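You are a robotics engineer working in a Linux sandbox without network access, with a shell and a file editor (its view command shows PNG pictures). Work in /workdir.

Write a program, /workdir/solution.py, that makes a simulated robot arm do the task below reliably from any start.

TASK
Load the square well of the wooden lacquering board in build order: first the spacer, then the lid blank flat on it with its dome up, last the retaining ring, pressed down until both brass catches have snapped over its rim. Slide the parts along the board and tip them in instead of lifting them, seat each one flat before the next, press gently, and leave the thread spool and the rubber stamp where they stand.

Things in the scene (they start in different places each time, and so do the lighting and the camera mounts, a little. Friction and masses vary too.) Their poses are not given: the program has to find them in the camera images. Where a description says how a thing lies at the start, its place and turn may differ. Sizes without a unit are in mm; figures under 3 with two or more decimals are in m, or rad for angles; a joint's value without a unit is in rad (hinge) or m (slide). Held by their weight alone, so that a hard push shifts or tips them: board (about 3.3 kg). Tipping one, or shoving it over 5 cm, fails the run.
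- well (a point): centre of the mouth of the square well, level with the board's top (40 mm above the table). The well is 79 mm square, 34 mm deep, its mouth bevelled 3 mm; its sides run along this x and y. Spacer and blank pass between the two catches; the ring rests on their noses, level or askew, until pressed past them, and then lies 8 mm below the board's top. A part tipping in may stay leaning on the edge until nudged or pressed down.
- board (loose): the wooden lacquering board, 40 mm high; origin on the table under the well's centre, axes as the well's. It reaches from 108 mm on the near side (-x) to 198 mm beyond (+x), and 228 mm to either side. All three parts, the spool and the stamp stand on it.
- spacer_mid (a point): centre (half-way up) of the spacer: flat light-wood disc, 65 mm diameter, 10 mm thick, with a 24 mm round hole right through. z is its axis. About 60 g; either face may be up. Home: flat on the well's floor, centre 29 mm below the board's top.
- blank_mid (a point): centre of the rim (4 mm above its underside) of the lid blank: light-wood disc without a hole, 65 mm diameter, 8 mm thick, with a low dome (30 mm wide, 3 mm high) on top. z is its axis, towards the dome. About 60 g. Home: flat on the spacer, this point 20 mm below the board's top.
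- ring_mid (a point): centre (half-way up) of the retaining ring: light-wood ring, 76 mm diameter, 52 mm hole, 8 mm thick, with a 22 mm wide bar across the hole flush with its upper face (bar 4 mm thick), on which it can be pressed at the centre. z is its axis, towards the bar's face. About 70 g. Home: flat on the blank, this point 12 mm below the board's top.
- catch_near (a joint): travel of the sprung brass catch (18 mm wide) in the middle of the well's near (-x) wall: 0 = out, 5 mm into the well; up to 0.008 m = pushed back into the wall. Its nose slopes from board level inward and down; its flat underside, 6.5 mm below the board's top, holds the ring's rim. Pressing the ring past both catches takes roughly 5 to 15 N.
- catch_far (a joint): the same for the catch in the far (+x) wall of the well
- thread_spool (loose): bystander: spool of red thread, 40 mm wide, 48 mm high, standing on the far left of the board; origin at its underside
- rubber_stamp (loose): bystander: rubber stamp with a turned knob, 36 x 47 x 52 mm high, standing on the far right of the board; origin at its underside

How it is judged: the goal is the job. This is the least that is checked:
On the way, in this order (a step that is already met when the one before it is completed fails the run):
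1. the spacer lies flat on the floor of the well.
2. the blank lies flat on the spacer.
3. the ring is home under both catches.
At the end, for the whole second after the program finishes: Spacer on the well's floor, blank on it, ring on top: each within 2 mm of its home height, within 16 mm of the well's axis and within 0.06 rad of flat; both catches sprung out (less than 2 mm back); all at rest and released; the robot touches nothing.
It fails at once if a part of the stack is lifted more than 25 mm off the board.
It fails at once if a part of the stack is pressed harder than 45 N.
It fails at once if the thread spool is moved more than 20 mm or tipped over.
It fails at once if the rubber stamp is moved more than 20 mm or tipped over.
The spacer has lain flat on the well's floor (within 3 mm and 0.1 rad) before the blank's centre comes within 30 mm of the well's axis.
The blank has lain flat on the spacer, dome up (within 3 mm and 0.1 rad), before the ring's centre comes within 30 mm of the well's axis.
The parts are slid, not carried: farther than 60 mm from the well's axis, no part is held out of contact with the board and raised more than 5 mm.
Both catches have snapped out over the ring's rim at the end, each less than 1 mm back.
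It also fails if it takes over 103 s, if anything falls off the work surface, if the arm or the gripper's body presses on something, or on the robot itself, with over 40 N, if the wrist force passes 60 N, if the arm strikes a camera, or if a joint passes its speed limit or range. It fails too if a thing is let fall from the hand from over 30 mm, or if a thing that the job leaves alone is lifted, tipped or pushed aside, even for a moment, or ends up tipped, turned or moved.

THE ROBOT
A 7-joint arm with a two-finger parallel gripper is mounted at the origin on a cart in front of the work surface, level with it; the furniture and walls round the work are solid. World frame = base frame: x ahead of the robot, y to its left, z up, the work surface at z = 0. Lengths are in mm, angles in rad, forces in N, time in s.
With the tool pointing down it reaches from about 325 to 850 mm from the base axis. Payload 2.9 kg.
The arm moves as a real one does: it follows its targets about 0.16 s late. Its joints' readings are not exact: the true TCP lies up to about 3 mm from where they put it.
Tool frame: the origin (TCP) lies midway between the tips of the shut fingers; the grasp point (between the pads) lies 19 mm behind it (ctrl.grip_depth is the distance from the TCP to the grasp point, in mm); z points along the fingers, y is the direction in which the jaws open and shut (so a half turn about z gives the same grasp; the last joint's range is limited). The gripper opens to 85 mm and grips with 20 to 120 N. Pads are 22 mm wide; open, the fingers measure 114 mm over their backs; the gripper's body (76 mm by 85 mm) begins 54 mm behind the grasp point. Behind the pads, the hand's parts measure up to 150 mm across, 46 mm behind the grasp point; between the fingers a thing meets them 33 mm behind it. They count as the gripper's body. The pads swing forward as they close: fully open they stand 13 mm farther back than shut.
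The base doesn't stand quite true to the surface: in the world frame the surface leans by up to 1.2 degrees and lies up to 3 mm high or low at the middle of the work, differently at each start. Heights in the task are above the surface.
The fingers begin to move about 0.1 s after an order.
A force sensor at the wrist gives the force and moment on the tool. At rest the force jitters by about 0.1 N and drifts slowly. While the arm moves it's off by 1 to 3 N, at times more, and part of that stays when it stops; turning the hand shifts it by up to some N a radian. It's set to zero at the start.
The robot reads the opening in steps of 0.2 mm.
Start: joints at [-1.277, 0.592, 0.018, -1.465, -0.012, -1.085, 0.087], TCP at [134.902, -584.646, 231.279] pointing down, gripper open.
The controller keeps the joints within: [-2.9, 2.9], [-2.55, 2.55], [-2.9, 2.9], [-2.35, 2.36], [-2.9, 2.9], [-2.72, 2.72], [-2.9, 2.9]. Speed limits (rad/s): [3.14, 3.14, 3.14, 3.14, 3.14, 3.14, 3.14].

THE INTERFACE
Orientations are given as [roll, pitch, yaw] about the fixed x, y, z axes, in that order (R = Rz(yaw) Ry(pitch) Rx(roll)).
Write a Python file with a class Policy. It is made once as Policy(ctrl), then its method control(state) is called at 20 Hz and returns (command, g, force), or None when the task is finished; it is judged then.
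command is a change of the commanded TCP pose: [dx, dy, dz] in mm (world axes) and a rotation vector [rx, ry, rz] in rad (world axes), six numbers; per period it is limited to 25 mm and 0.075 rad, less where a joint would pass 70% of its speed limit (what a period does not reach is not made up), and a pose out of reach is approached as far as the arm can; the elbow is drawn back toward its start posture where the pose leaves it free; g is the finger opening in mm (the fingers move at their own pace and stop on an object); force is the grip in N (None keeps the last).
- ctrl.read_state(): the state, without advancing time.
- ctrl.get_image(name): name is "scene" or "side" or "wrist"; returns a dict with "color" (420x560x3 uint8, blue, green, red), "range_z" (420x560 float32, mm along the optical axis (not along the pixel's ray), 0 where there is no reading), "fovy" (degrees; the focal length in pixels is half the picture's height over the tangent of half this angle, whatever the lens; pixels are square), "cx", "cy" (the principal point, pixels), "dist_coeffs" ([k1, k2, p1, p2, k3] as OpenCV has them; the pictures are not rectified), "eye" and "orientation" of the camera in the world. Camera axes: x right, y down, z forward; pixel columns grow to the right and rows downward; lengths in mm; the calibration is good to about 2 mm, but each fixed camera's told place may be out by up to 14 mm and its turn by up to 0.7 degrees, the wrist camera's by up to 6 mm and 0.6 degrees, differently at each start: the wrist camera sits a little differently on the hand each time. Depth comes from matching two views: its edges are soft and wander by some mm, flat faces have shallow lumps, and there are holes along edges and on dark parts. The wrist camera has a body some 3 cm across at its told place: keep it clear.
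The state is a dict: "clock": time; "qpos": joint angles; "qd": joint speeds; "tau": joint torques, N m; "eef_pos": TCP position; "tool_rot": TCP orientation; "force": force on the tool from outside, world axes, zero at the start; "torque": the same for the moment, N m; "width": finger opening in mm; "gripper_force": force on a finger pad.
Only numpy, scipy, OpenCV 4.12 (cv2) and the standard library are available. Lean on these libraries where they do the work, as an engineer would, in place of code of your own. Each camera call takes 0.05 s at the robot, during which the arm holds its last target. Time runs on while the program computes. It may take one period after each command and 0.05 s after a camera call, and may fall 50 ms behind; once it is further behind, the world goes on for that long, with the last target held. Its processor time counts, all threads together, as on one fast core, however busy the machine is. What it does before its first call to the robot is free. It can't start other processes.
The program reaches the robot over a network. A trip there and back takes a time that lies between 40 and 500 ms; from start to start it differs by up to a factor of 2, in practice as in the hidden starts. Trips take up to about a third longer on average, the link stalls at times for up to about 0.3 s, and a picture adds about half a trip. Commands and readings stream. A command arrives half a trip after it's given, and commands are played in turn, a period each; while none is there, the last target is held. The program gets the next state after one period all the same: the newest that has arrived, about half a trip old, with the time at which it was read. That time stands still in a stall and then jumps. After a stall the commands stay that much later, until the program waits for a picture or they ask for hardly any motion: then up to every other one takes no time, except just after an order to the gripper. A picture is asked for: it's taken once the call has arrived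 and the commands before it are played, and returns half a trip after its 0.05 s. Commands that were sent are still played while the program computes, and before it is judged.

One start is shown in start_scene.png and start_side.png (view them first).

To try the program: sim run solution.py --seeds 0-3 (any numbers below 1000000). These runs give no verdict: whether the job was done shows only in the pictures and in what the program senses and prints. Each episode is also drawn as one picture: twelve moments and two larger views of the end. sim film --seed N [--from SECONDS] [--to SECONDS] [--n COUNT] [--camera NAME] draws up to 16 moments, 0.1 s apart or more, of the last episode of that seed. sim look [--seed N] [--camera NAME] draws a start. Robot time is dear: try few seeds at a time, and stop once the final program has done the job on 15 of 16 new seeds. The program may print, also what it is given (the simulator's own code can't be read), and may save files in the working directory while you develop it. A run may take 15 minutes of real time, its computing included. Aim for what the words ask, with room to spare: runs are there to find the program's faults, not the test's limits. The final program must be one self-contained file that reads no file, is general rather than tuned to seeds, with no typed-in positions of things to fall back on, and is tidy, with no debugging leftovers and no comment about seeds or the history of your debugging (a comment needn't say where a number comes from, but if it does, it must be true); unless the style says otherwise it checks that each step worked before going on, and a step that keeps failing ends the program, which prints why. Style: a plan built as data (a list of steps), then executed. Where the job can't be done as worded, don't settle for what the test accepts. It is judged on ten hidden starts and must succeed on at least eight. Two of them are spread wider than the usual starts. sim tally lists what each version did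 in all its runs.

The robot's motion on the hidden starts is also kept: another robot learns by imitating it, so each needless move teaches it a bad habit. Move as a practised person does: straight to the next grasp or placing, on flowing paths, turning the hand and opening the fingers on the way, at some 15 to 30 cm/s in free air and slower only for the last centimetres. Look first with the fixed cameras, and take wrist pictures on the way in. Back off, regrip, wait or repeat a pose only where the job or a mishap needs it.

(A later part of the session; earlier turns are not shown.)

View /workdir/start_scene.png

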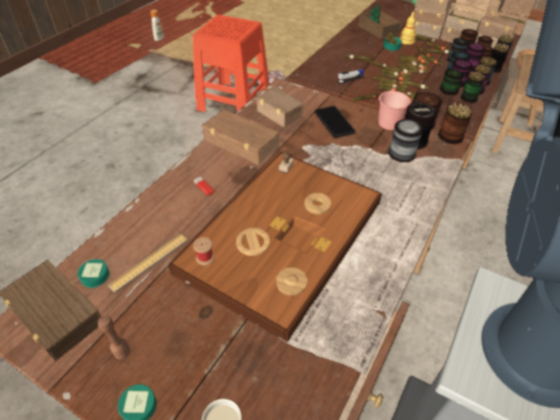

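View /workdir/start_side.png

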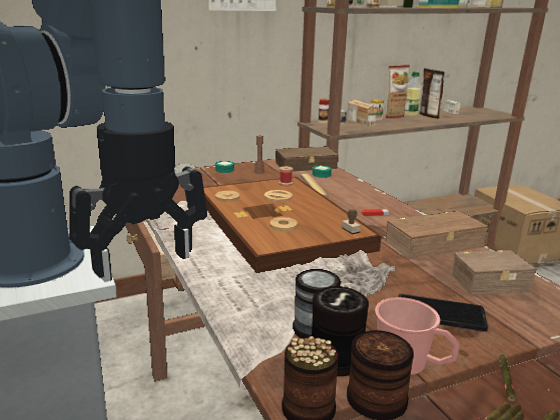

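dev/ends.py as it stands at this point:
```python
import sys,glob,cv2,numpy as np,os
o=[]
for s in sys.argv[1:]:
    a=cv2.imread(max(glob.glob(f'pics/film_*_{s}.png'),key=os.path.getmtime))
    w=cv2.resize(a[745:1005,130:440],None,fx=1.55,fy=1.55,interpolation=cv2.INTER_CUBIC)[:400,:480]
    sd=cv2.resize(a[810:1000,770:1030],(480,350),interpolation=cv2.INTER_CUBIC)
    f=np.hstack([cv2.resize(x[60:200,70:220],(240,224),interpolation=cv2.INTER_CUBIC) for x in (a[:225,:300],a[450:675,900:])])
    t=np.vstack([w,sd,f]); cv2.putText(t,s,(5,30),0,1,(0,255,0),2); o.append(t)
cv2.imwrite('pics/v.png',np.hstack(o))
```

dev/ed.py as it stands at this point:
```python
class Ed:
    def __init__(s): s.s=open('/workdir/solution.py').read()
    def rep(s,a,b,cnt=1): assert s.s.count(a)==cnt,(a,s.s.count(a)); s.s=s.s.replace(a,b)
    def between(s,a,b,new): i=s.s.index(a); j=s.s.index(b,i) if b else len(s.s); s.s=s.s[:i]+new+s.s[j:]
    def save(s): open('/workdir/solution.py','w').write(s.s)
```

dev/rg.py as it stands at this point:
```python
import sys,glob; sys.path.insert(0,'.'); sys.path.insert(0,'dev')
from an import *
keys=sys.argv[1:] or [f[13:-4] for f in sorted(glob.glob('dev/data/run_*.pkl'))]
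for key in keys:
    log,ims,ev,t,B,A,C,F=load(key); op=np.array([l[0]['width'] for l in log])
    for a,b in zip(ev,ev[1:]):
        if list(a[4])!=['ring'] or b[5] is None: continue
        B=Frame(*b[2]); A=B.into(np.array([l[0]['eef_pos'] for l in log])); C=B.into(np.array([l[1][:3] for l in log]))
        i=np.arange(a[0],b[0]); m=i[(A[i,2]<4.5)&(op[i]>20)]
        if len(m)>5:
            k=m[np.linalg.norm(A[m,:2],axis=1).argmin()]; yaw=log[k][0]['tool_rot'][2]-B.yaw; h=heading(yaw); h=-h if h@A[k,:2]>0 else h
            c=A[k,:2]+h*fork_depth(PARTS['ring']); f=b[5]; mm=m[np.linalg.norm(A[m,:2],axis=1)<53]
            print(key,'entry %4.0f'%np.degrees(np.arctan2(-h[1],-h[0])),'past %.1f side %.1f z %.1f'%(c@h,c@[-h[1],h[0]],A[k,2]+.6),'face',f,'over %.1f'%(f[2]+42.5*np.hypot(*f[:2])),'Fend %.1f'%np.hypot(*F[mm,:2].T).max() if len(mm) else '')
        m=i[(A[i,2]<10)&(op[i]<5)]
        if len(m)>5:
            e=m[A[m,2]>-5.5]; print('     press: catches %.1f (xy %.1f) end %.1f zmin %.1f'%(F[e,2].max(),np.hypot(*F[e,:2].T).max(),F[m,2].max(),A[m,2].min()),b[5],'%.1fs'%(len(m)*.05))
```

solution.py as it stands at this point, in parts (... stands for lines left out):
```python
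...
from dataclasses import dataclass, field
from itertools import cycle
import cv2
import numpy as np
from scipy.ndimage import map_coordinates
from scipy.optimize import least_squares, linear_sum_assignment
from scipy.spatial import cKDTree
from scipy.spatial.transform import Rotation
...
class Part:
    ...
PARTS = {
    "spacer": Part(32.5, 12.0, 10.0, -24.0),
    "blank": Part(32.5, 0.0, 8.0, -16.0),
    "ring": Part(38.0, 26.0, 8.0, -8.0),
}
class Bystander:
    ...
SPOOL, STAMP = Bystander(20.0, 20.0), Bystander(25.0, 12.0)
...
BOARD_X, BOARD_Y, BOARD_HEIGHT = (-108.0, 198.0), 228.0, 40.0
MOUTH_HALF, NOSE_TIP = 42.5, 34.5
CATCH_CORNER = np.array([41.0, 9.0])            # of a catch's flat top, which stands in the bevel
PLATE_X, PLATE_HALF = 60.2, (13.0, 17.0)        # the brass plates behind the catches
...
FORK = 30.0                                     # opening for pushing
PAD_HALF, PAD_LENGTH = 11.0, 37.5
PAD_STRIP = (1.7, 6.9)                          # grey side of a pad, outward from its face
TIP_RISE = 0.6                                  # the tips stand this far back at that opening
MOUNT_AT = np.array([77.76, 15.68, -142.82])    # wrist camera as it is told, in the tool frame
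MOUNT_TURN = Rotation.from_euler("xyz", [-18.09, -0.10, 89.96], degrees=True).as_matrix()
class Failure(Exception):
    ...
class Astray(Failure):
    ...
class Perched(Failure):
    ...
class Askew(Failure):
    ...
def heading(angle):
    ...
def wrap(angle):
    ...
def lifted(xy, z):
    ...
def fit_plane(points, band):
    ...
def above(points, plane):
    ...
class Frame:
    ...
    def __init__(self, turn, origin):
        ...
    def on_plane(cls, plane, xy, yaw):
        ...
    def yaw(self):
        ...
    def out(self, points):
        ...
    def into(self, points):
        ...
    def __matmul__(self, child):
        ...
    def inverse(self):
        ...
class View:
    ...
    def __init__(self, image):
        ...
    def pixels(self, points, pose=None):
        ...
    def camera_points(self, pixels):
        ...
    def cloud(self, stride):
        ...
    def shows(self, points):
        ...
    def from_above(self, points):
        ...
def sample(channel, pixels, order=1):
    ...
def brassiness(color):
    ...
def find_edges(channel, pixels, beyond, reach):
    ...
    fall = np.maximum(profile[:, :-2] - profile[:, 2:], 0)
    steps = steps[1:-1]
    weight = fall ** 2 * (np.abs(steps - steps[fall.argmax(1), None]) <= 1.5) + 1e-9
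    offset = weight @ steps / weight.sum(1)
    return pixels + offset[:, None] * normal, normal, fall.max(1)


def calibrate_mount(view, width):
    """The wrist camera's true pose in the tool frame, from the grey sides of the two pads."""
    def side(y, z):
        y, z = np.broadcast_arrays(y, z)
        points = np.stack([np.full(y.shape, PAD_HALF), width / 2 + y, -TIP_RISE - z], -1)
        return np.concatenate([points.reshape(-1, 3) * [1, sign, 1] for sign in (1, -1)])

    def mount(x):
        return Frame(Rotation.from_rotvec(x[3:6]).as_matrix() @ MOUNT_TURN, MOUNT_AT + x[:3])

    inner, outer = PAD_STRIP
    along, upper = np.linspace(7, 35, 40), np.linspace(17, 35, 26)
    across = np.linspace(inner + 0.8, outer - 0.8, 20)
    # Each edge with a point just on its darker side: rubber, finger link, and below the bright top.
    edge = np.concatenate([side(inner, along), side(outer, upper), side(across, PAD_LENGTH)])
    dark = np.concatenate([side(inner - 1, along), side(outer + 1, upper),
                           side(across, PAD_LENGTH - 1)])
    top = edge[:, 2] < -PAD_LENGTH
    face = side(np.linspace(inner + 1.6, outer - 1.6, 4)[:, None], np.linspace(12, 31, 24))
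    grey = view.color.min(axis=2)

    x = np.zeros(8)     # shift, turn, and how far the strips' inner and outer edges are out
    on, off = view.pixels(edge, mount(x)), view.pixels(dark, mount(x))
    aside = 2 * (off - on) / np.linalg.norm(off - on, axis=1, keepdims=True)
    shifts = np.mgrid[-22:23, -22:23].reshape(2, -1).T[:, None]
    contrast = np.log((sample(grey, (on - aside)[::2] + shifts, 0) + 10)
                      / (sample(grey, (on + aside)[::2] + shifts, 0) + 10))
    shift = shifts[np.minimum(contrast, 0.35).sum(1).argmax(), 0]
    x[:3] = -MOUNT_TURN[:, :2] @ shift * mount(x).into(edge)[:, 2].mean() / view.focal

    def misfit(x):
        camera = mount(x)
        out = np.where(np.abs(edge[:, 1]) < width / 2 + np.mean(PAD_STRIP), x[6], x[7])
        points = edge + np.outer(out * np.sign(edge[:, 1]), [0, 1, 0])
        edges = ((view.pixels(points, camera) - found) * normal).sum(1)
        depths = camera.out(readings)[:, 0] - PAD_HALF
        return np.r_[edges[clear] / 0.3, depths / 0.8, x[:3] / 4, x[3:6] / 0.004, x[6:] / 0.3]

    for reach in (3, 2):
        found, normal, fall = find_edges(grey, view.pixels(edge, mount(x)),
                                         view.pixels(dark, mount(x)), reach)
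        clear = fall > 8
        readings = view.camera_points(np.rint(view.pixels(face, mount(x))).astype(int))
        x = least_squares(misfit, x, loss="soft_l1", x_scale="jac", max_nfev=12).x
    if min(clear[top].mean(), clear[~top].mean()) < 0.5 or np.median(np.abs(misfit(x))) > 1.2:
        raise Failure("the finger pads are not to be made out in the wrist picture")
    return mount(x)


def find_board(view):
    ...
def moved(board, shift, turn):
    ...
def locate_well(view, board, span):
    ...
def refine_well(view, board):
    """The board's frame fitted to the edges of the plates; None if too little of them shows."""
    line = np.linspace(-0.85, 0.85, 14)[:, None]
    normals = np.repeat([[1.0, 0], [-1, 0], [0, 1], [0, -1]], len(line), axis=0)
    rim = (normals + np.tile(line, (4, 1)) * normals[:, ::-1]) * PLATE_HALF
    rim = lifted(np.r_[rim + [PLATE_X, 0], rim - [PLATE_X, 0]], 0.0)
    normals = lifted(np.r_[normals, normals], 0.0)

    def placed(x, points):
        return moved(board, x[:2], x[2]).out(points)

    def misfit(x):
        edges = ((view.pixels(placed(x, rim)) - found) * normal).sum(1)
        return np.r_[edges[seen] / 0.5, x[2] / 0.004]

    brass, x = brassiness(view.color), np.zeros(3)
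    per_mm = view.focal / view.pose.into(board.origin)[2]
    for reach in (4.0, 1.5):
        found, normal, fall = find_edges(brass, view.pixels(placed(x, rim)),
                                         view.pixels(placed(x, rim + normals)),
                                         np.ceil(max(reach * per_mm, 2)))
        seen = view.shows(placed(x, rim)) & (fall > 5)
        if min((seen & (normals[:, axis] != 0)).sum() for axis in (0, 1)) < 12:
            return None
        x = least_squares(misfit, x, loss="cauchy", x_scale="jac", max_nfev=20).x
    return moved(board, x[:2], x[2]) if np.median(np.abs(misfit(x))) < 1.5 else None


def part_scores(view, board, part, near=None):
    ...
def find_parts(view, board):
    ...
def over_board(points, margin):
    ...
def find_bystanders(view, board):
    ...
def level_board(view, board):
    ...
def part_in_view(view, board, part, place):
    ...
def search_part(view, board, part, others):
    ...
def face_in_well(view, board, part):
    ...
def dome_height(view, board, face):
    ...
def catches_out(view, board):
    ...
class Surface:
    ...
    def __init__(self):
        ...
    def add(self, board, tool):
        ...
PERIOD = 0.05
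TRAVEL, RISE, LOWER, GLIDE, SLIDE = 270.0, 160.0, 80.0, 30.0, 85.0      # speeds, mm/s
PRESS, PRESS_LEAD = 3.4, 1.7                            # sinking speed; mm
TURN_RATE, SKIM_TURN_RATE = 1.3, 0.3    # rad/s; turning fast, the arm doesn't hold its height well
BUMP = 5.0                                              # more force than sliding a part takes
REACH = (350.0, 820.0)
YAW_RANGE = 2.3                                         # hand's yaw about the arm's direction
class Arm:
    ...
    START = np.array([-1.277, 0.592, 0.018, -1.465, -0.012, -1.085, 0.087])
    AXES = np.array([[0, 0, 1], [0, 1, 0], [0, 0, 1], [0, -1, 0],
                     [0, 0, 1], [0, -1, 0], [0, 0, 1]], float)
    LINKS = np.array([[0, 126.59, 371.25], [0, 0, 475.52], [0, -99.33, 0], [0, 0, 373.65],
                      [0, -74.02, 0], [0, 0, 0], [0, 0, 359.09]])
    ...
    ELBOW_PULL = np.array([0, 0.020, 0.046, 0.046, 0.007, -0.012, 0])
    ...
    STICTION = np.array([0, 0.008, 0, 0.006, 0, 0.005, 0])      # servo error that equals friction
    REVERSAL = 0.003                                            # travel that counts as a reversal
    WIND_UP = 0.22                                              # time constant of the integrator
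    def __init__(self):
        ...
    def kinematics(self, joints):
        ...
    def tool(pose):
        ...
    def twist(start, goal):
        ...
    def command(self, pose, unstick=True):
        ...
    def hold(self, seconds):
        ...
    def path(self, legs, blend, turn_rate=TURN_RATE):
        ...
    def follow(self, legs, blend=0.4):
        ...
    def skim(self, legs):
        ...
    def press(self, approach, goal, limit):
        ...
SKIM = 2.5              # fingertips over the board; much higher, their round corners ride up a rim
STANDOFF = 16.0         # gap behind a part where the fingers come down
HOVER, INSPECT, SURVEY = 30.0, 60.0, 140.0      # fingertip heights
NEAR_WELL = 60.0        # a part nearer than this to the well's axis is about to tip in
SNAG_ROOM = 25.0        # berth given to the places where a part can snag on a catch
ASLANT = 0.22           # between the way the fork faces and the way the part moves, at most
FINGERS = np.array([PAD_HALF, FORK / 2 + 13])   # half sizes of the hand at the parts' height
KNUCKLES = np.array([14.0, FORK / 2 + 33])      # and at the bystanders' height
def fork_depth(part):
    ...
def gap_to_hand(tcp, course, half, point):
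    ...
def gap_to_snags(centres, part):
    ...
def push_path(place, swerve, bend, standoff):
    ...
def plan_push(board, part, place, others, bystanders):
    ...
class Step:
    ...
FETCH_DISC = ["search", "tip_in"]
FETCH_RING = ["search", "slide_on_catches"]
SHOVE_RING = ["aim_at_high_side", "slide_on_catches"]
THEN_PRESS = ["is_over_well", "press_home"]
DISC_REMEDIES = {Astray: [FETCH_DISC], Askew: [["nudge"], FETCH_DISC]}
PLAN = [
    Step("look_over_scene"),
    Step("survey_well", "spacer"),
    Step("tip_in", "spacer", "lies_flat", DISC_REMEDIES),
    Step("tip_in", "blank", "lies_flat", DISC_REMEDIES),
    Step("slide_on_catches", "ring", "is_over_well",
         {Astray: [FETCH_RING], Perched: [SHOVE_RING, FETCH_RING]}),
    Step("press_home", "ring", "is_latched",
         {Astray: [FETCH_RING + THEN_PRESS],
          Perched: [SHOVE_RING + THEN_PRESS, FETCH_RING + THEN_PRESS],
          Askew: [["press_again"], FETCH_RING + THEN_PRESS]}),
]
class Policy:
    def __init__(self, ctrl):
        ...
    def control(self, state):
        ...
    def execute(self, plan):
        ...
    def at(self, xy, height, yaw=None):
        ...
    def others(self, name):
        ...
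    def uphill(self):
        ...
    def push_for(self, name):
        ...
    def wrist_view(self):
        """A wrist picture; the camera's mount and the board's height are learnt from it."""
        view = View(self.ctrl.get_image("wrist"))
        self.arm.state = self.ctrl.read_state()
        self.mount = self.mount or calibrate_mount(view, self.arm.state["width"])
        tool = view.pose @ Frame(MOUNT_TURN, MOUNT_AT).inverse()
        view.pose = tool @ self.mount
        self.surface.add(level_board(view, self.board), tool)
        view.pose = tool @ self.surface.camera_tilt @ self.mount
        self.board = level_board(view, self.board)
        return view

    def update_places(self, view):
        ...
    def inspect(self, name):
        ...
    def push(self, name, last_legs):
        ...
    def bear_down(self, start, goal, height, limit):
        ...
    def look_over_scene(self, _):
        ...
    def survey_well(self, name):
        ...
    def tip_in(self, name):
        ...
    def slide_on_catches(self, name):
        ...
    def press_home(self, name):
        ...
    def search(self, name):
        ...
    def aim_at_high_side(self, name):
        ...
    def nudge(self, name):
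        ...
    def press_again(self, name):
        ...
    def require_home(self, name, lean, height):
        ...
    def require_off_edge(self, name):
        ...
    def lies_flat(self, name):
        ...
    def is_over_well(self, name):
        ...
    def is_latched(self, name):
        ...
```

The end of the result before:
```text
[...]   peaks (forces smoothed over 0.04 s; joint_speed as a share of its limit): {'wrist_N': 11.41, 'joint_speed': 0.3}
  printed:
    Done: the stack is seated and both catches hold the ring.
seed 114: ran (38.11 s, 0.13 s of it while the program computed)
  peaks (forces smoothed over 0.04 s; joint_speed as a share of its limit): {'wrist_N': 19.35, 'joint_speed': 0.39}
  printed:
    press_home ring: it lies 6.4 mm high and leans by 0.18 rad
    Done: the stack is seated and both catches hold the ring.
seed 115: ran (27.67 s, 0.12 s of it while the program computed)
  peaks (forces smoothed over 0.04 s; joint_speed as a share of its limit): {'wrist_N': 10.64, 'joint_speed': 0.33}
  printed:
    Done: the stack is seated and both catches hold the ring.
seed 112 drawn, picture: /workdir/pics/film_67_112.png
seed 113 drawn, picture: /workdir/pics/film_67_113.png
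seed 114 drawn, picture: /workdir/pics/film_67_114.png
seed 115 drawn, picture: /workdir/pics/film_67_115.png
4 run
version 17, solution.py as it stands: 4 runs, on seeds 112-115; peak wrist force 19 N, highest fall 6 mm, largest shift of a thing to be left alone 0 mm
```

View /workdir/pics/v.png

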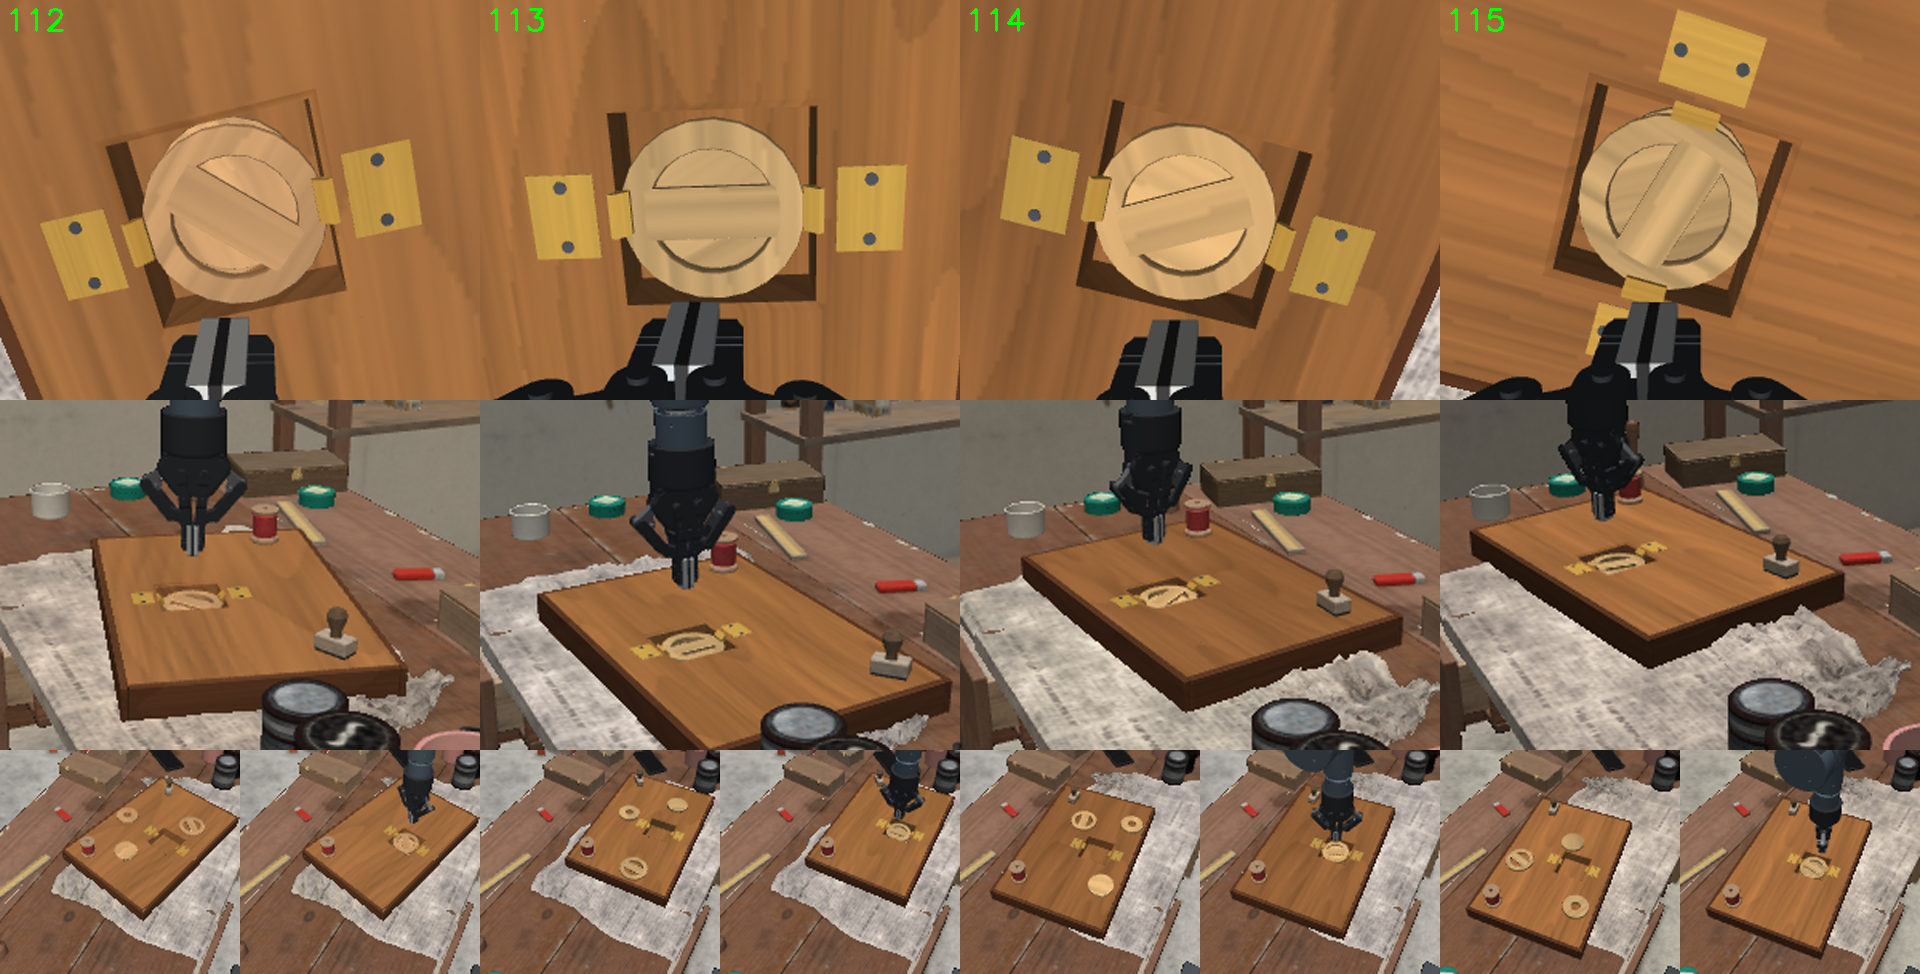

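```bash
cd /workdir && sim film --seed 114 --from 24 --to 37 --n 16 --camera wrist; sim run solution.py --seeds 116-119; sim tally | tail -1; python3 dev/ends.py 116 117 118 119
```

View /workdir/pics/v.png

View /workdir/pics/part_8_114.png

```text
picture: /workdir/pics/part_8_114.png
seed 116: ran (31.03 s, 0.12 s of it while the program computed)
  peaks (forces smoothed over 0.04 s; joint_speed as a share of its limit): {'wrist_N': 5.94, 'joint_speed': 0.38}
  printed:
    Done: the stack is seated and both catches hold the ring.
seed 117: ran (29.27 s, 0.07 s of it while the program computed)
  peaks (forces smoothed over 0.04 s; joint_speed as a share of its limit): {'wrist_N': 5.87, 'joint_speed': 0.28}
  printed:
    survey_well spacer: the finger pads are not to be made out in the wrist picture
    Done: the stack is seated and both catches hold the ring.
seed 118: ran (29.53 s, 0.07 s of it while the program computed)
  peaks (forces smoothed over 0.04 s; joint_speed as a share of its limit): {'wrist_N': 22.15, 'joint_speed': 0.28}
  printed:
    slide_on_catches ring: it hangs on the well's edge
    Done: the stack is seated and both catches hold the ring.
seed 119: ran (28.54 s, 0.06 s of it while the program computed)
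  peaks (forces smoothed over 0.04 s; joint_speed as a share of its limit): {'wrist_N': 12.82, 'joint_speed': 0.36}
  printed:
    Done: the stack is seated and both catches hold the ring.
seed 116 drawn, picture: /workdir/pics/film_71_116.png
seed 117 drawn, picture: /workdir/pics/film_71_117.png
seed 118 drawn, picture: /workdir/pics/film_71_118.png
seed 119 drawn, picture: /workdir/pics/film_71_119.png
4 run
version 17, solution.py as it stands: 8 runs, on seeds 112-119; peak wrist force 22 N, highest fall 8 mm, largest shift of a thing to be left alone 0 mm
```

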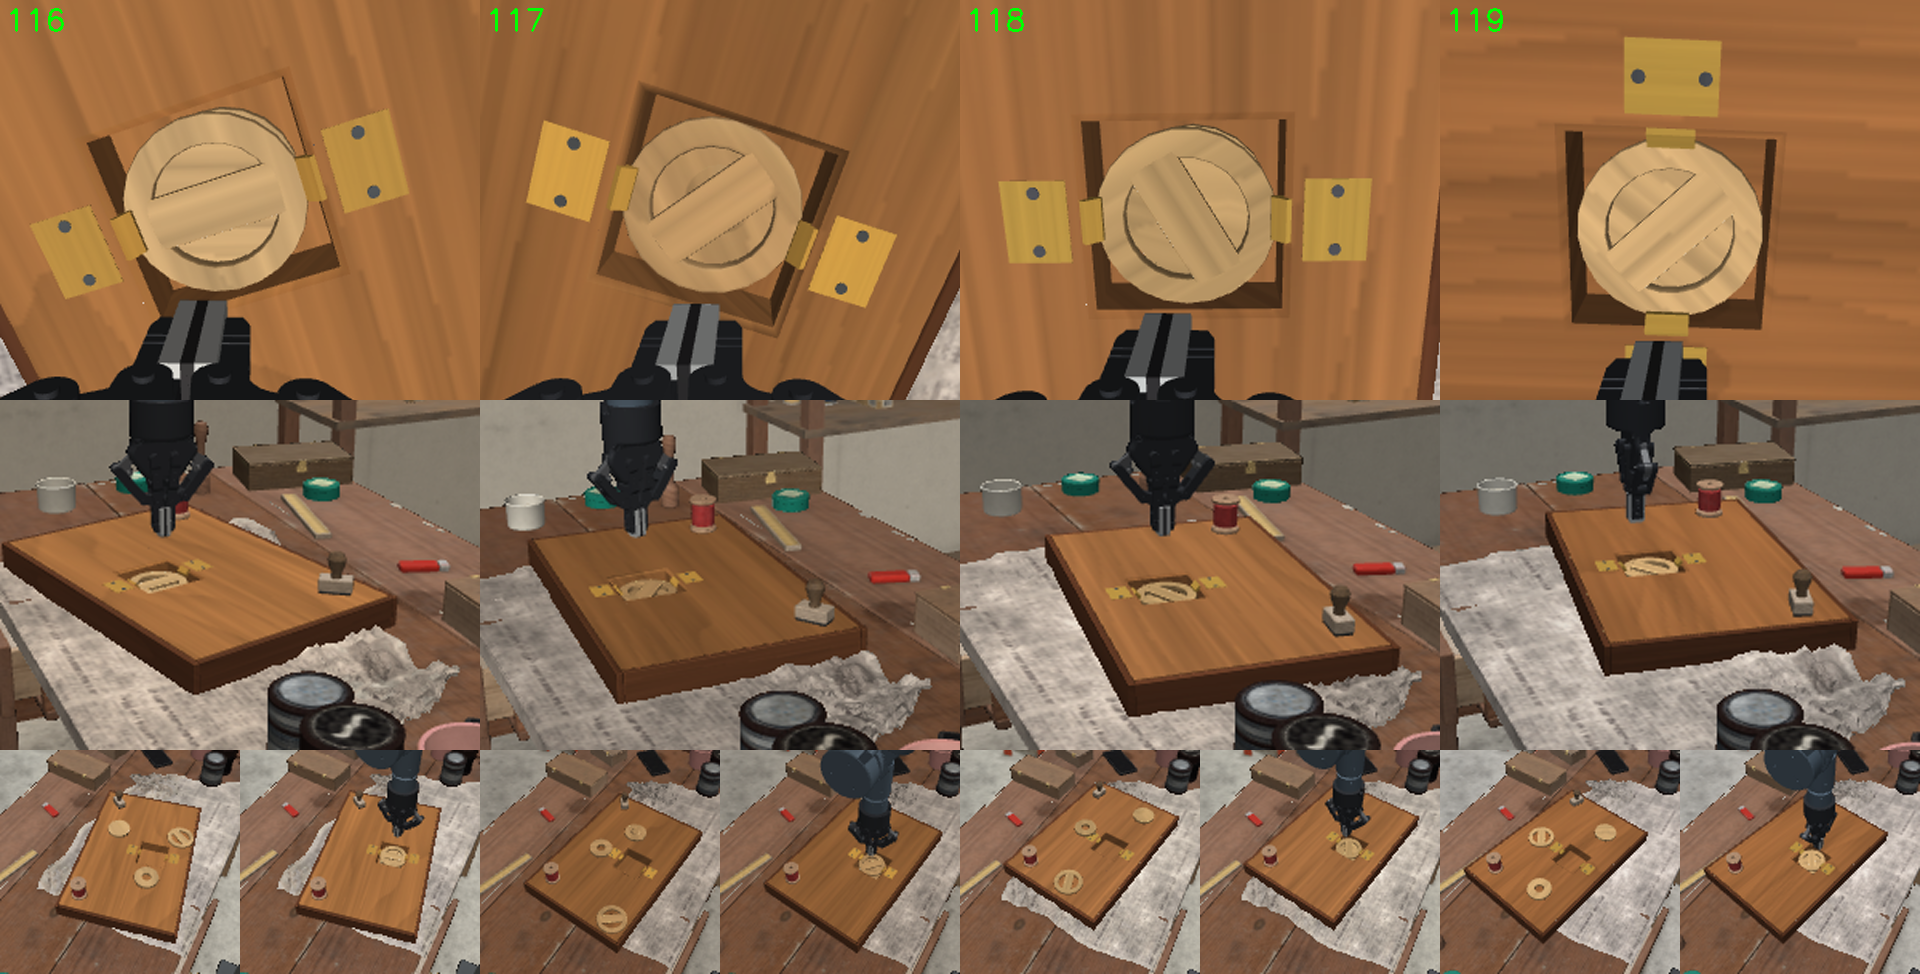

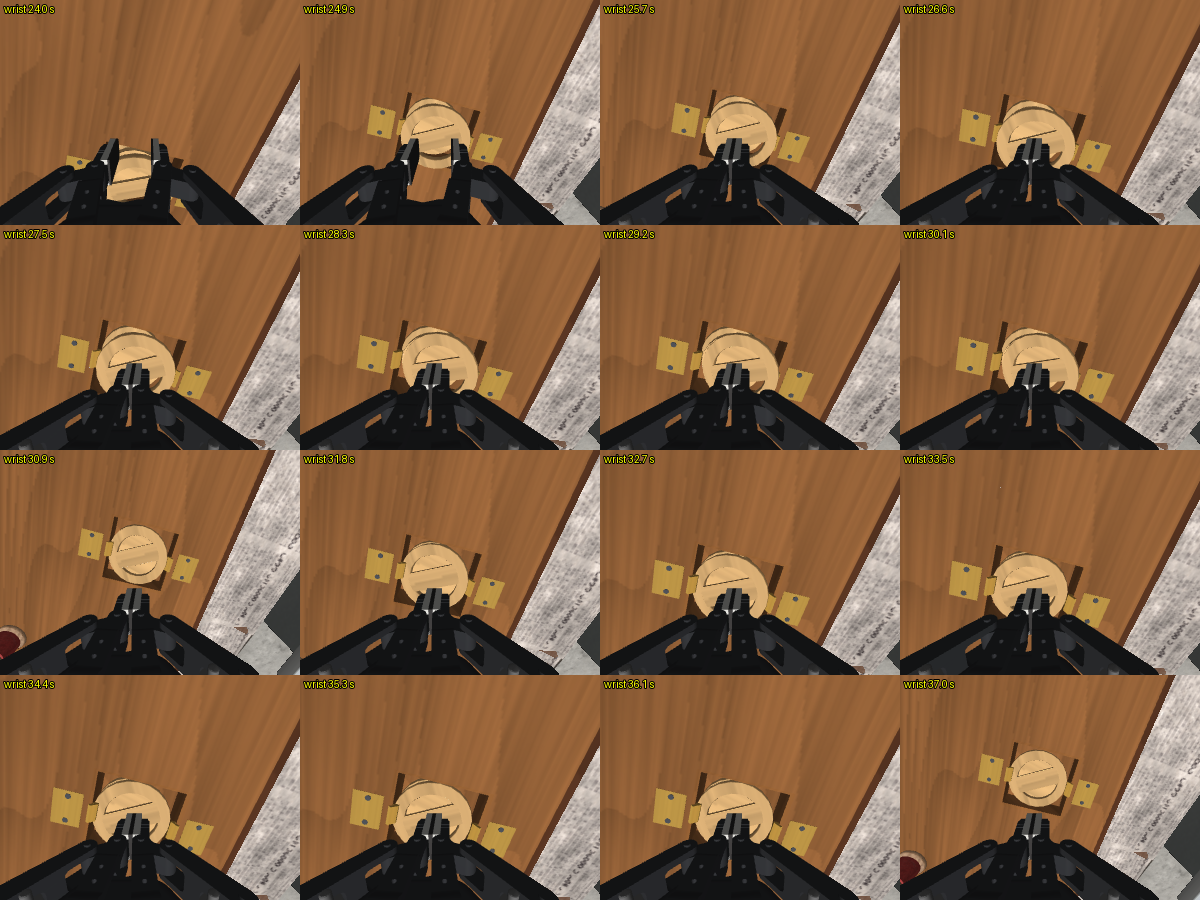

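```bash
cd /workdir && sim film --seed 118 --from 16.5 --to 28.5 --n 16 --camera wrist; cat solution.py > dev/padcap.py; cat >> dev/padcap.py <<'E'

import pickle
_P=Policy
class Policy(_P):
    def wrist_view(s):
        ims=[(s.ctrl.get_image('wrist'),s.ctrl.read_state()) for _ in range(4)]
        pickle.dump(ims,open('dev/data/pad117.pkl','wb')); raise StopAsyncIteration
    def control(s,st):
        try: return super().control(st)
        except StopAsyncIteration: return None
E
sim run dev/padcap.py --seeds 117
```

View /workdir/pics/part_9_118.png

```text
picture: /workdir/pics/part_9_118.png
seed 117: ran (5.79 s)
  peaks (forces smoothed over 0.04 s; joint_speed as a share of its limit): {'wrist_N': 1.18, 'joint_speed': 0.17}
seed 117 drawn, picture: /workdir/pics/film_72_117.png
1 run
```

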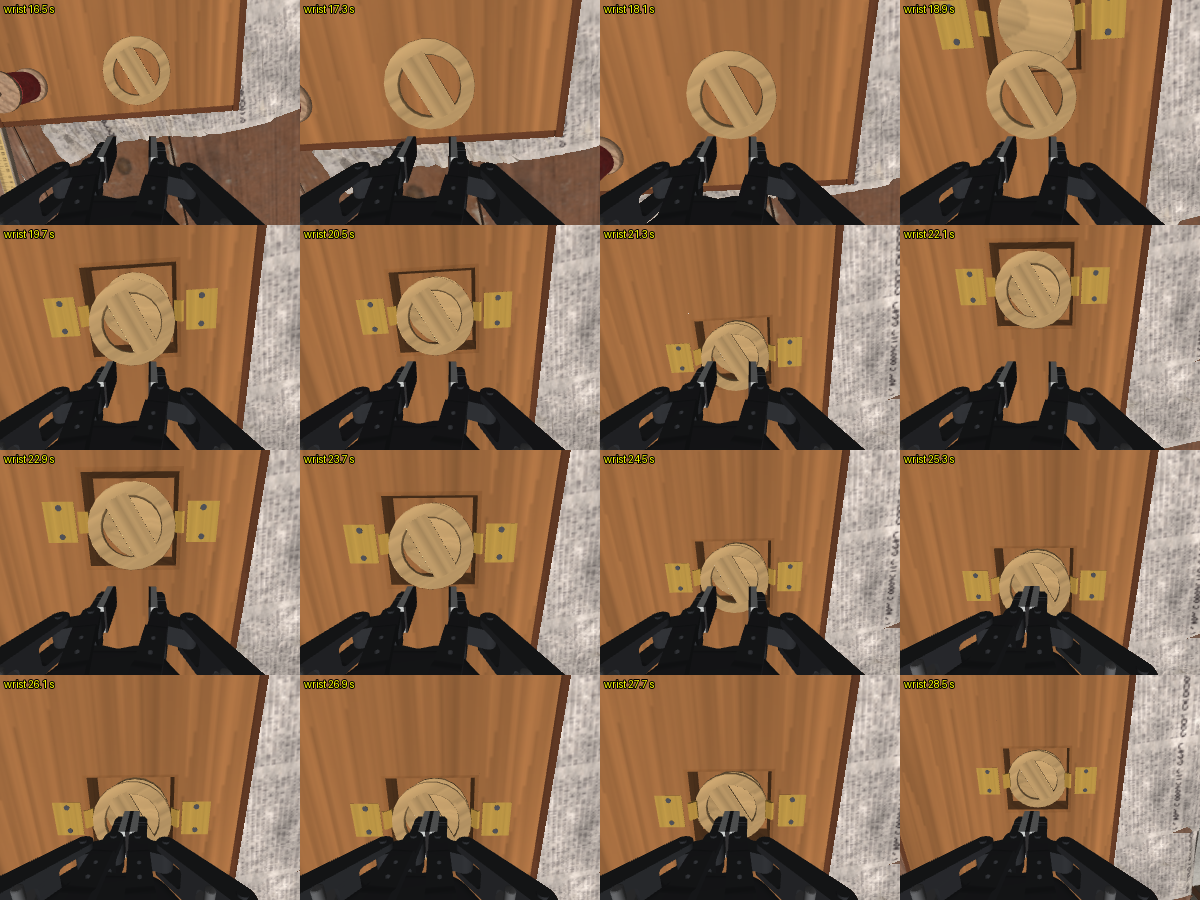

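```bash
cd /workdir && cat > dev/pc.py <<'E'
import sys,pickle,glob,inspect; sys.path.insert(0,'.')
import solution; from solution import *
np.set_printoptions(precision=2,suppress=True,linewidth=200)
src=inspect.getsource(calibrate_mount).replace("    if min(clear[top]","    return x,clear[top].mean(),clear[~top].mean(),np.median(np.abs(misfit(x))),np.median(fall[top]),np.median(fall[~top]),view.pixels(edge,mount(x)),found,clear,shift\n    if min(clear[top]")
g=dict(vars(solution)); exec(src,g); o=[]
ims=pickle.load(open('dev/data/pad117.pkl','rb'))
for f in sorted(glob.glob('dev/data/run_*.pkl')):
    l=pickle.load(open(f,'rb'))[1][1]; ims.append((l[1],l[2]))
for im,st in ims:
    r=g['calibrate_mount'](View(im),st['width']); print(r[0][:3],np.degrees(r[0][3:6]),r[0][6:],np.array(r[1:6]),r[9],st['width'])
    if len(o)<2:
        a=cv2.resize(np.clip(im['color'][240:360,170:340]*2.,0,255).astype(np.uint8),None,fx=5,fy=5,interpolation=cv2.INTER_NEAREST)
        for p,c in zip(r[7],r[8]): cv2.circle(a,tuple(((p-[170,240]+.5)*5).astype(int)),1,(0,255,0) if c else (0,0,255),-1)
        o.append(a)
cv2.imwrite('pics/v.png',np.hstack(o))
E
python3 dev/pc.py
```

View /workdir/pics/v.png

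```text
[-0.68 -1.2  -4.24] [0.06 0.22 0.04] [0.   0.08] [ 0.15  1.    0.31  2.55 23.75] [4 4] 29.92
[-1.05 -0.42 -4.64] [0.2  0.29 0.48] [-0.04  0.01] [ 0.65  1.    0.3  24.99 23.77] [4 3] 29.92
[-4.27 -0.72 -6.17] [0.16 1.77 0.37] [-0.13 -0.14] [ 0.93  1.    0.29 35.29 23.11] [3 4] 29.92
[-1.14 -0.73 -4.02] [0.24 0.3  0.17] [-0.08 -0.02] [ 0.17  1.    0.27  2.17 23.94] [4 2] 29.92
[ 5.8  -3.4  -2.71] [-0.1   0.56 -0.2 ] [0.05 0.07] [ 0.95  1.    0.48 27.87 27.9 ] [ 9 12] 29.92
[ 1.39 -1.84  2.36] [-0.2   0.07  0.27] [-0.14 -0.13] [ 1.    1.    0.33 53.3  23.03] [4 7] 29.92
[-1.6   2.19 -2.95] [-0.37 -0.2  -0.3 ] [0.1  0.18] [ 0.93  1.    0.33 61.35 24.15] [ -7 -10] 29.92
[ 3.45 -1.27  2.29] [0.01 0.25 0.5 ] [-0.26 -0.26] [ 1.    1.    0.33 45.6  23.52] [ 4 13] 29.92
[-1.32  0.66 -5.86] [0.17 0.58 0.52] [0.02 0.07] [ 0.93  1.    0.32 36.58 20.47] [1 4] 29.92
[ 4.14 -2.8   4.64] [-0.1   0.33 -0.01] [-0.31 -0.33] [ 1.    1.    0.35 35.39 18.39] [ 5 19] 29.92
[ 5.13  1.53 -2.46] [-0.39  0.07  0.1 ] [-0.16 -0.13] [ 0.88  1.    0.28 23.77 22.59] [-4  8] 29.92
[ 2.13 -3.78  1.58] [-0.02 -0.03  0.14] [-0.12 -0.18] [ 1.    1.    0.32 58.27 19.93] [10  7] 29.92
[-0.06 -1.9   3.43] [-0.34  0.04 -0.05] [-0.14 -0.13] [ 1.    1.    0.33 52.68 21.52] [2 4] 29.92
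[-0.59 -1.2   1.47] [0.18 0.23 0.03] [-0.18 -0.17] [ 0.95  1.    0.36 46.09 26.42] [3 1] 29.92
[-1.89 -0.52  3.48] [ 0.09  0.14 -0.11] [-0.21 -0.21] [ 0.93  1.    0.28 49.6  22.53] [1 0] 29.92
[ 2.2  -3.38  3.87] [-0.24  0.    0.39] [-0.14 -0.11] [ 1.    1.    0.33 54.46 21.67] [ 8 11] 29.92
```

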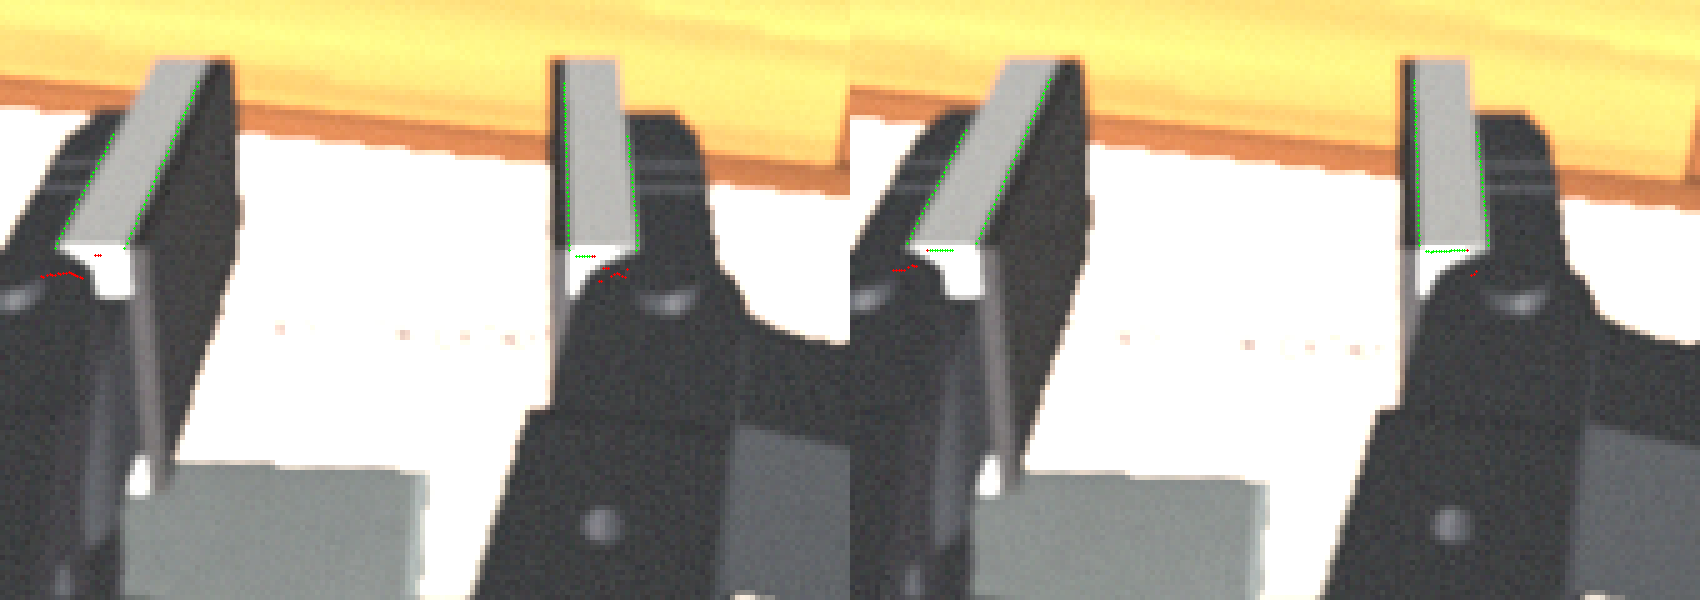

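```bash
cd /workdir && cp solution.py dev/v17.py && cat > dev/pc2.py <<'E'
import sys,pickle,glob,inspect,time; sys.path.insert(0,'.')
import solution; from solution import *
np.set_printoptions(precision=2,suppress=True,linewidth=200)
ims=[(a,b['width'],'117') for a,b in pickle.load(open('dev/data/pad117.pkl','rb'))]
for f in sorted(glob.glob('dev/data/run_*.pkl')):
    L=pickle.load(open(f,'rb'))[1]
    ims+=[(l[1],l[2]['width'],f[13:19]) for l in L[1:3]]
base=inspect.getsource(calibrate_mount); i=base.index('for reach in ('); cur=base[i:base.index(':',i)]
for reaches in ('(3, 2)','(6, 3, 2)','(7, 3, 2)'):
    g=dict(vars(solution)); exec(base.replace(cur,'for reach in '+reaches),g); rng=np.random.default_rng(0); out=[]; fails=0; T=[]
    for im,w,n in ims:
        v=View(im); g['MOUNT_AT']=MOUNT_AT; g2=dict(vars(solution)); exec(base.replace(cur,'for reach in (6, 3, 2, 2)'),g2); ref=g2['calibrate_mount'](v,w)
        if reaches=='(6, 3, 2)' and n=='117': print(ref.origin-MOUNT_AT,np.degrees(Rotation.from_matrix(ref.turn@MOUNT_TURN.T).as_rotvec()))
        for k in range(14):
            g['MOUNT_AT']=ref.origin+rng.uniform(-7,7,3); vv=View(im); vv.color=vv.color*rng.uniform(.6,1.1)
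            t=time.process_time()
            try: m=g['calibrate_mount'](vv,w)
            except Failure: fails+=1; continue
            T.append(time.process_time()-t); p=ref.into(np.zeros(3)); out.append(np.abs(m.out(p)))
    out=np.array(out); print(reaches,'fails',fails,'of',14*len(ims),'tip error 50/95/100%',*np.percentile(out,[50,95,100],axis=0),'cpu %.3f'%np.mean(T))
E
python3 dev/pc2.py
```

```text
(3, 2) fails 80 of 392 tip error 50/95/100% [0.02 0.07 0.1 ] [0.17 0.29 0.38] [0.95 0.46 1.12] cpu 0.041
[-1.3  -1.23 -5.38] [0.   0.43 0.35]
[-0.91 -1.32 -5.15] [0.09 0.23 0.1 ]
[-2.51 -1.33 -5.54] [0.05 0.94 0.23]
[-1.08 -1.16 -5.2 ] [0.13 0.3  0.17]
(6, 3, 2) fails 32 of 392 tip error 50/95/100% [0.02 0.04 0.05] [0.11 0.17 0.36] [0.33 0.27 0.79] cpu 0.051
(7, 3, 2) fails 32 of 392 tip error 50/95/100% [0.02 0.04 0.06] [0.12 0.18 0.36] [0.46 0.46 0.88] cpu 0.050
```

```bash
cd /workdir && sed -i 's/for reach in (3, 2):/for reach in (6, 3, 2):/' solution.py && cat > dev/pc3.py <<'E'
import sys,pickle,glob,inspect,time; sys.path.insert(0,'.')
import solution; from solution import *
np.set_printoptions(precision=2,suppress=True,linewidth=200)
ims=[(a,b['width'],'117') for a,b in pickle.load(open('dev/data/pad117.pkl','rb'))]
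for f in sorted(glob.glob('dev/data/run_*.pkl')):
    L=pickle.load(open(f,'rb'))[1]
    ims+=[(l[1],l[2]['width'],f[13:19]) for l in L[1:3]]
src=inspect.getsource(calibrate_mount).replace('raise Failure("the finger','raise Failure(shift,np.array([clear[top].mean(),clear[~top].mean(),np.median(np.abs(misfit(x)))]),x[:3],"the finger')
g=dict(vars(solution)); exec(src,g); rng=np.random.default_rng(0); out=[]; N=0
for im,w,n in ims:
    ref=calibrate_mount(View(im),w)
    for k in range(20):
        d=rng.uniform(-6.5,6.5,3); g['MOUNT_AT']=ref.origin-d; vv=View(im); s=rng.uniform(.6,1.1); vv.color=vv.color*s; N+=1
        try: m=g['calibrate_mount'](vv,w)
        except Failure as f: print(n,d,'%.2f'%s,*f.args[:3]); continue
        out.append(np.abs(m.out(ref.into(np.zeros(3)))))
print(N-len(out),'of',N,*np.percentile(out,[50,95,100],axis=0))
E
python3 dev/pc3.py
```

```text
117 [ 5.16  1.08 -5.98] 0.96 [-2 13] [0.38 1.   0.25] [ 4.6   1.53 -5.17]
219089 [ 0.66 -4.01 -5.62] 0.99 [12  9] [0.   1.   0.28] [ 1.15 -4.28 -3.8 ]
229318 [ 5.85 -6.1  -5.64] 0.61 [16 18] [0.   1.   0.29] [ 6.34 -6.46 -3.43]
230346 [ 2.35  3.48 -5.47] 0.65 [-9  9] [0.   0.99 0.28] [ 2.9   3.24 -2.82]
232532 [ 4.66 -0.56 -4.86] 1.03 [ 4 14] [0.   1.   0.27] [ 4.12 -0.45 -2.83]
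232532 [ 3.91 -3.33 -5.7 ] 0.90 [11 12] [0.35 1.   0.28] [ 2.93 -3.04 -5.06]
233412 [ 5.36 -4.51 -3.12] 0.92 [10 22] [0.35 1.   0.32] [ 5.36 -4.08 -2.16]
233412 [ 2.05  1.39 -6.09] 0.85 [-6  9] [0.   1.   0.31] [ 2.48  1.48 -3.4 ]
237224 [ 2.61 -5.1  -5.87] 0.93 [12  7] [0.4  1.   0.28] [ 2.44 -4.59 -5.13]
242544 [ 6.28  6.   -6.46] 0.64 [-16  16] [0.   0.96 0.37] [ 6.17  6.77 -3.82]
243129 [ 5.02 -2.57 -5.83] 1.05 [ 6 13] [0.   1.   0.31] [ 5.31 -2.73 -2.95]
243129 [ 5.84 -3.76 -5.41] 0.90 [ 9 17] [0.   1.   0.26] [ 6.35 -3.81 -2.4 ]
243129 [ 1.33 -1.54 -6.38] 0.82 [2 6] [0.   1.   0.27] [ 1.82 -1.59 -3.12]
247933 [ 5.6  -1.02 -5.06] 0.81 [ 4 18] [0.17 1.   0.24] [ 6.02 -1.14 -3.62]
247933 [ 5.36  4.43 -5.27] 0.94 [-10  17] [0.15 1.   0.26] [ 5.65  4.38 -4.03]
247933 [ 6.17  3.3  -5.  ] 1.07 [-7 19] [0.12 1.   0.27] [ 6.52  3.22 -3.73]
248090 [ 4.2   6.14 -4.87] 1.03 [-16  12] [0.03 0.96 0.29] [4.36 6.08 0.65]
248090 [ 2.86 -5.92 -4.25] 0.76 [15 12] [0.   0.99 0.29] [ 2.9  -5.77 -0.95]
248090 [ 6.1   0.81 -5.44] 0.76 [-2 19] [0.   0.98 0.31] [ 6.2   0.95 -1.55]
248090 [ 5.11  3.99 -4.74] 1.06 [-11  14] [0.   0.98 0.27] [ 5.11  4.18 -0.42]
270903 [ 1.8   0.07 -6.29] 1.08 [0 8] [0.   0.93 0.34] [ 1.85  0.59 -0.79]
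270903 [ 4.68  0.02 -5.34] 0.96 [-1 15] [0.  1.  0.3] [ 4.59  0.24 -2.15]
270903 [ 5.38 -6.2  -6.03] 1.09 [17 16] [0.  1.  0.3] [ 5.29 -5.96 -2.84]
23 of 560 [0.02 0.05 0.06] [0.17 0.27 0.33] [0.41 0.43 0.73]
```

```bash
cd /workdir && python3 - <<'E'
import sys; sys.path.insert(0,'dev')
from ed import Ed
e=Ed()
e.between('''    x = np.zeros(8)     # shift''','''    def misfit(x):
        camera = mount(x)''','''    def rough_fit(nearer):
        """The best sideways shift with the camera this much nearer, and its score."""
        x = np.zeros(8)     # shift, turn, and how far the strips' inner and outer edges are out
        x[:3] = nearer * MOUNT_TURN[:, 2]
        on, off = view.pixels(edge[::2], mount(x)), view.pixels(dark[::2], mount(x))
        aside = 2 * (off - on) / np.linalg.norm(off - on, axis=1, keepdims=True)
        shifts = np.mgrid[-22:23, -22:23].reshape(2, -1).T
        contrast = np.log((sample(grey, on - aside + shifts[:, None], 0) + 10)
                          / (sample(grey, on + aside + shifts[:, None], 0) + 10))
        scores = np.minimum(contrast, 0.35).sum(1)
        per_pixel = mount(x).into(edge)[:, 2].mean() / view.focal
        x[:3] -= MOUNT_TURN[:, :2] @ shifts[scores.argmax()] * per_pixel
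        return x, scores.max()

''')
e.rep('''    for reach in (6, 3, 2):
''','''    x = max(map(rough_fit, (-6, -3, 0, 3, 6)), key=lambda fit: fit[1])[0]
    for reach in (5, 3, 2):
''')
e.rep('clear[~top].mean()) < 0.5','clear[~top].mean()) < 0.7')
e.save()
E
sed -i 's/raise Failure(shift,/raise Failure(0,/' dev/pc3.py; python3 dev/pc3.py; python3 - <<'E'
import sys,pickle,time; sys.path.insert(0,'/workdir')
from solution import *
np.set_printoptions(precision=2,suppress=True)
for a,b in pickle.load(open('/workdir/dev/data/pad117.pkl','rb')):
    t=time.process_time(); m=calibrate_mount(View(a),b['width']); print(m.origin-MOUNT_AT,np.degrees(Rotation.from_matrix(m.turn@MOUNT_TURN.T).as_rotvec()),m.into(np.zeros(3)),time.process_time()-t)
E
```

```text
0 of 560 [0.01 0.02 0.02] [0.08 0.09 0.14] [0.23 0.19 0.44]
[-1.2  -1.16 -5.33] [0.08 0.38 0.28] [-13.75  27.9  164.48] 0.10506358299999996
[-0.87 -1.37 -5.11] [0.06 0.22 0.14] [-13.78  27.78 164.44] 0.09088453000000007
[-2.4  -1.32 -5.55] [0.07 0.9  0.19] [-13.72  28.16 164.06] 0.09315937100000005
[-1.31 -1.13 -5.23] [0.1  0.4  0.26] [-13.73  27.89 164.34] 0.11658855899999998
```

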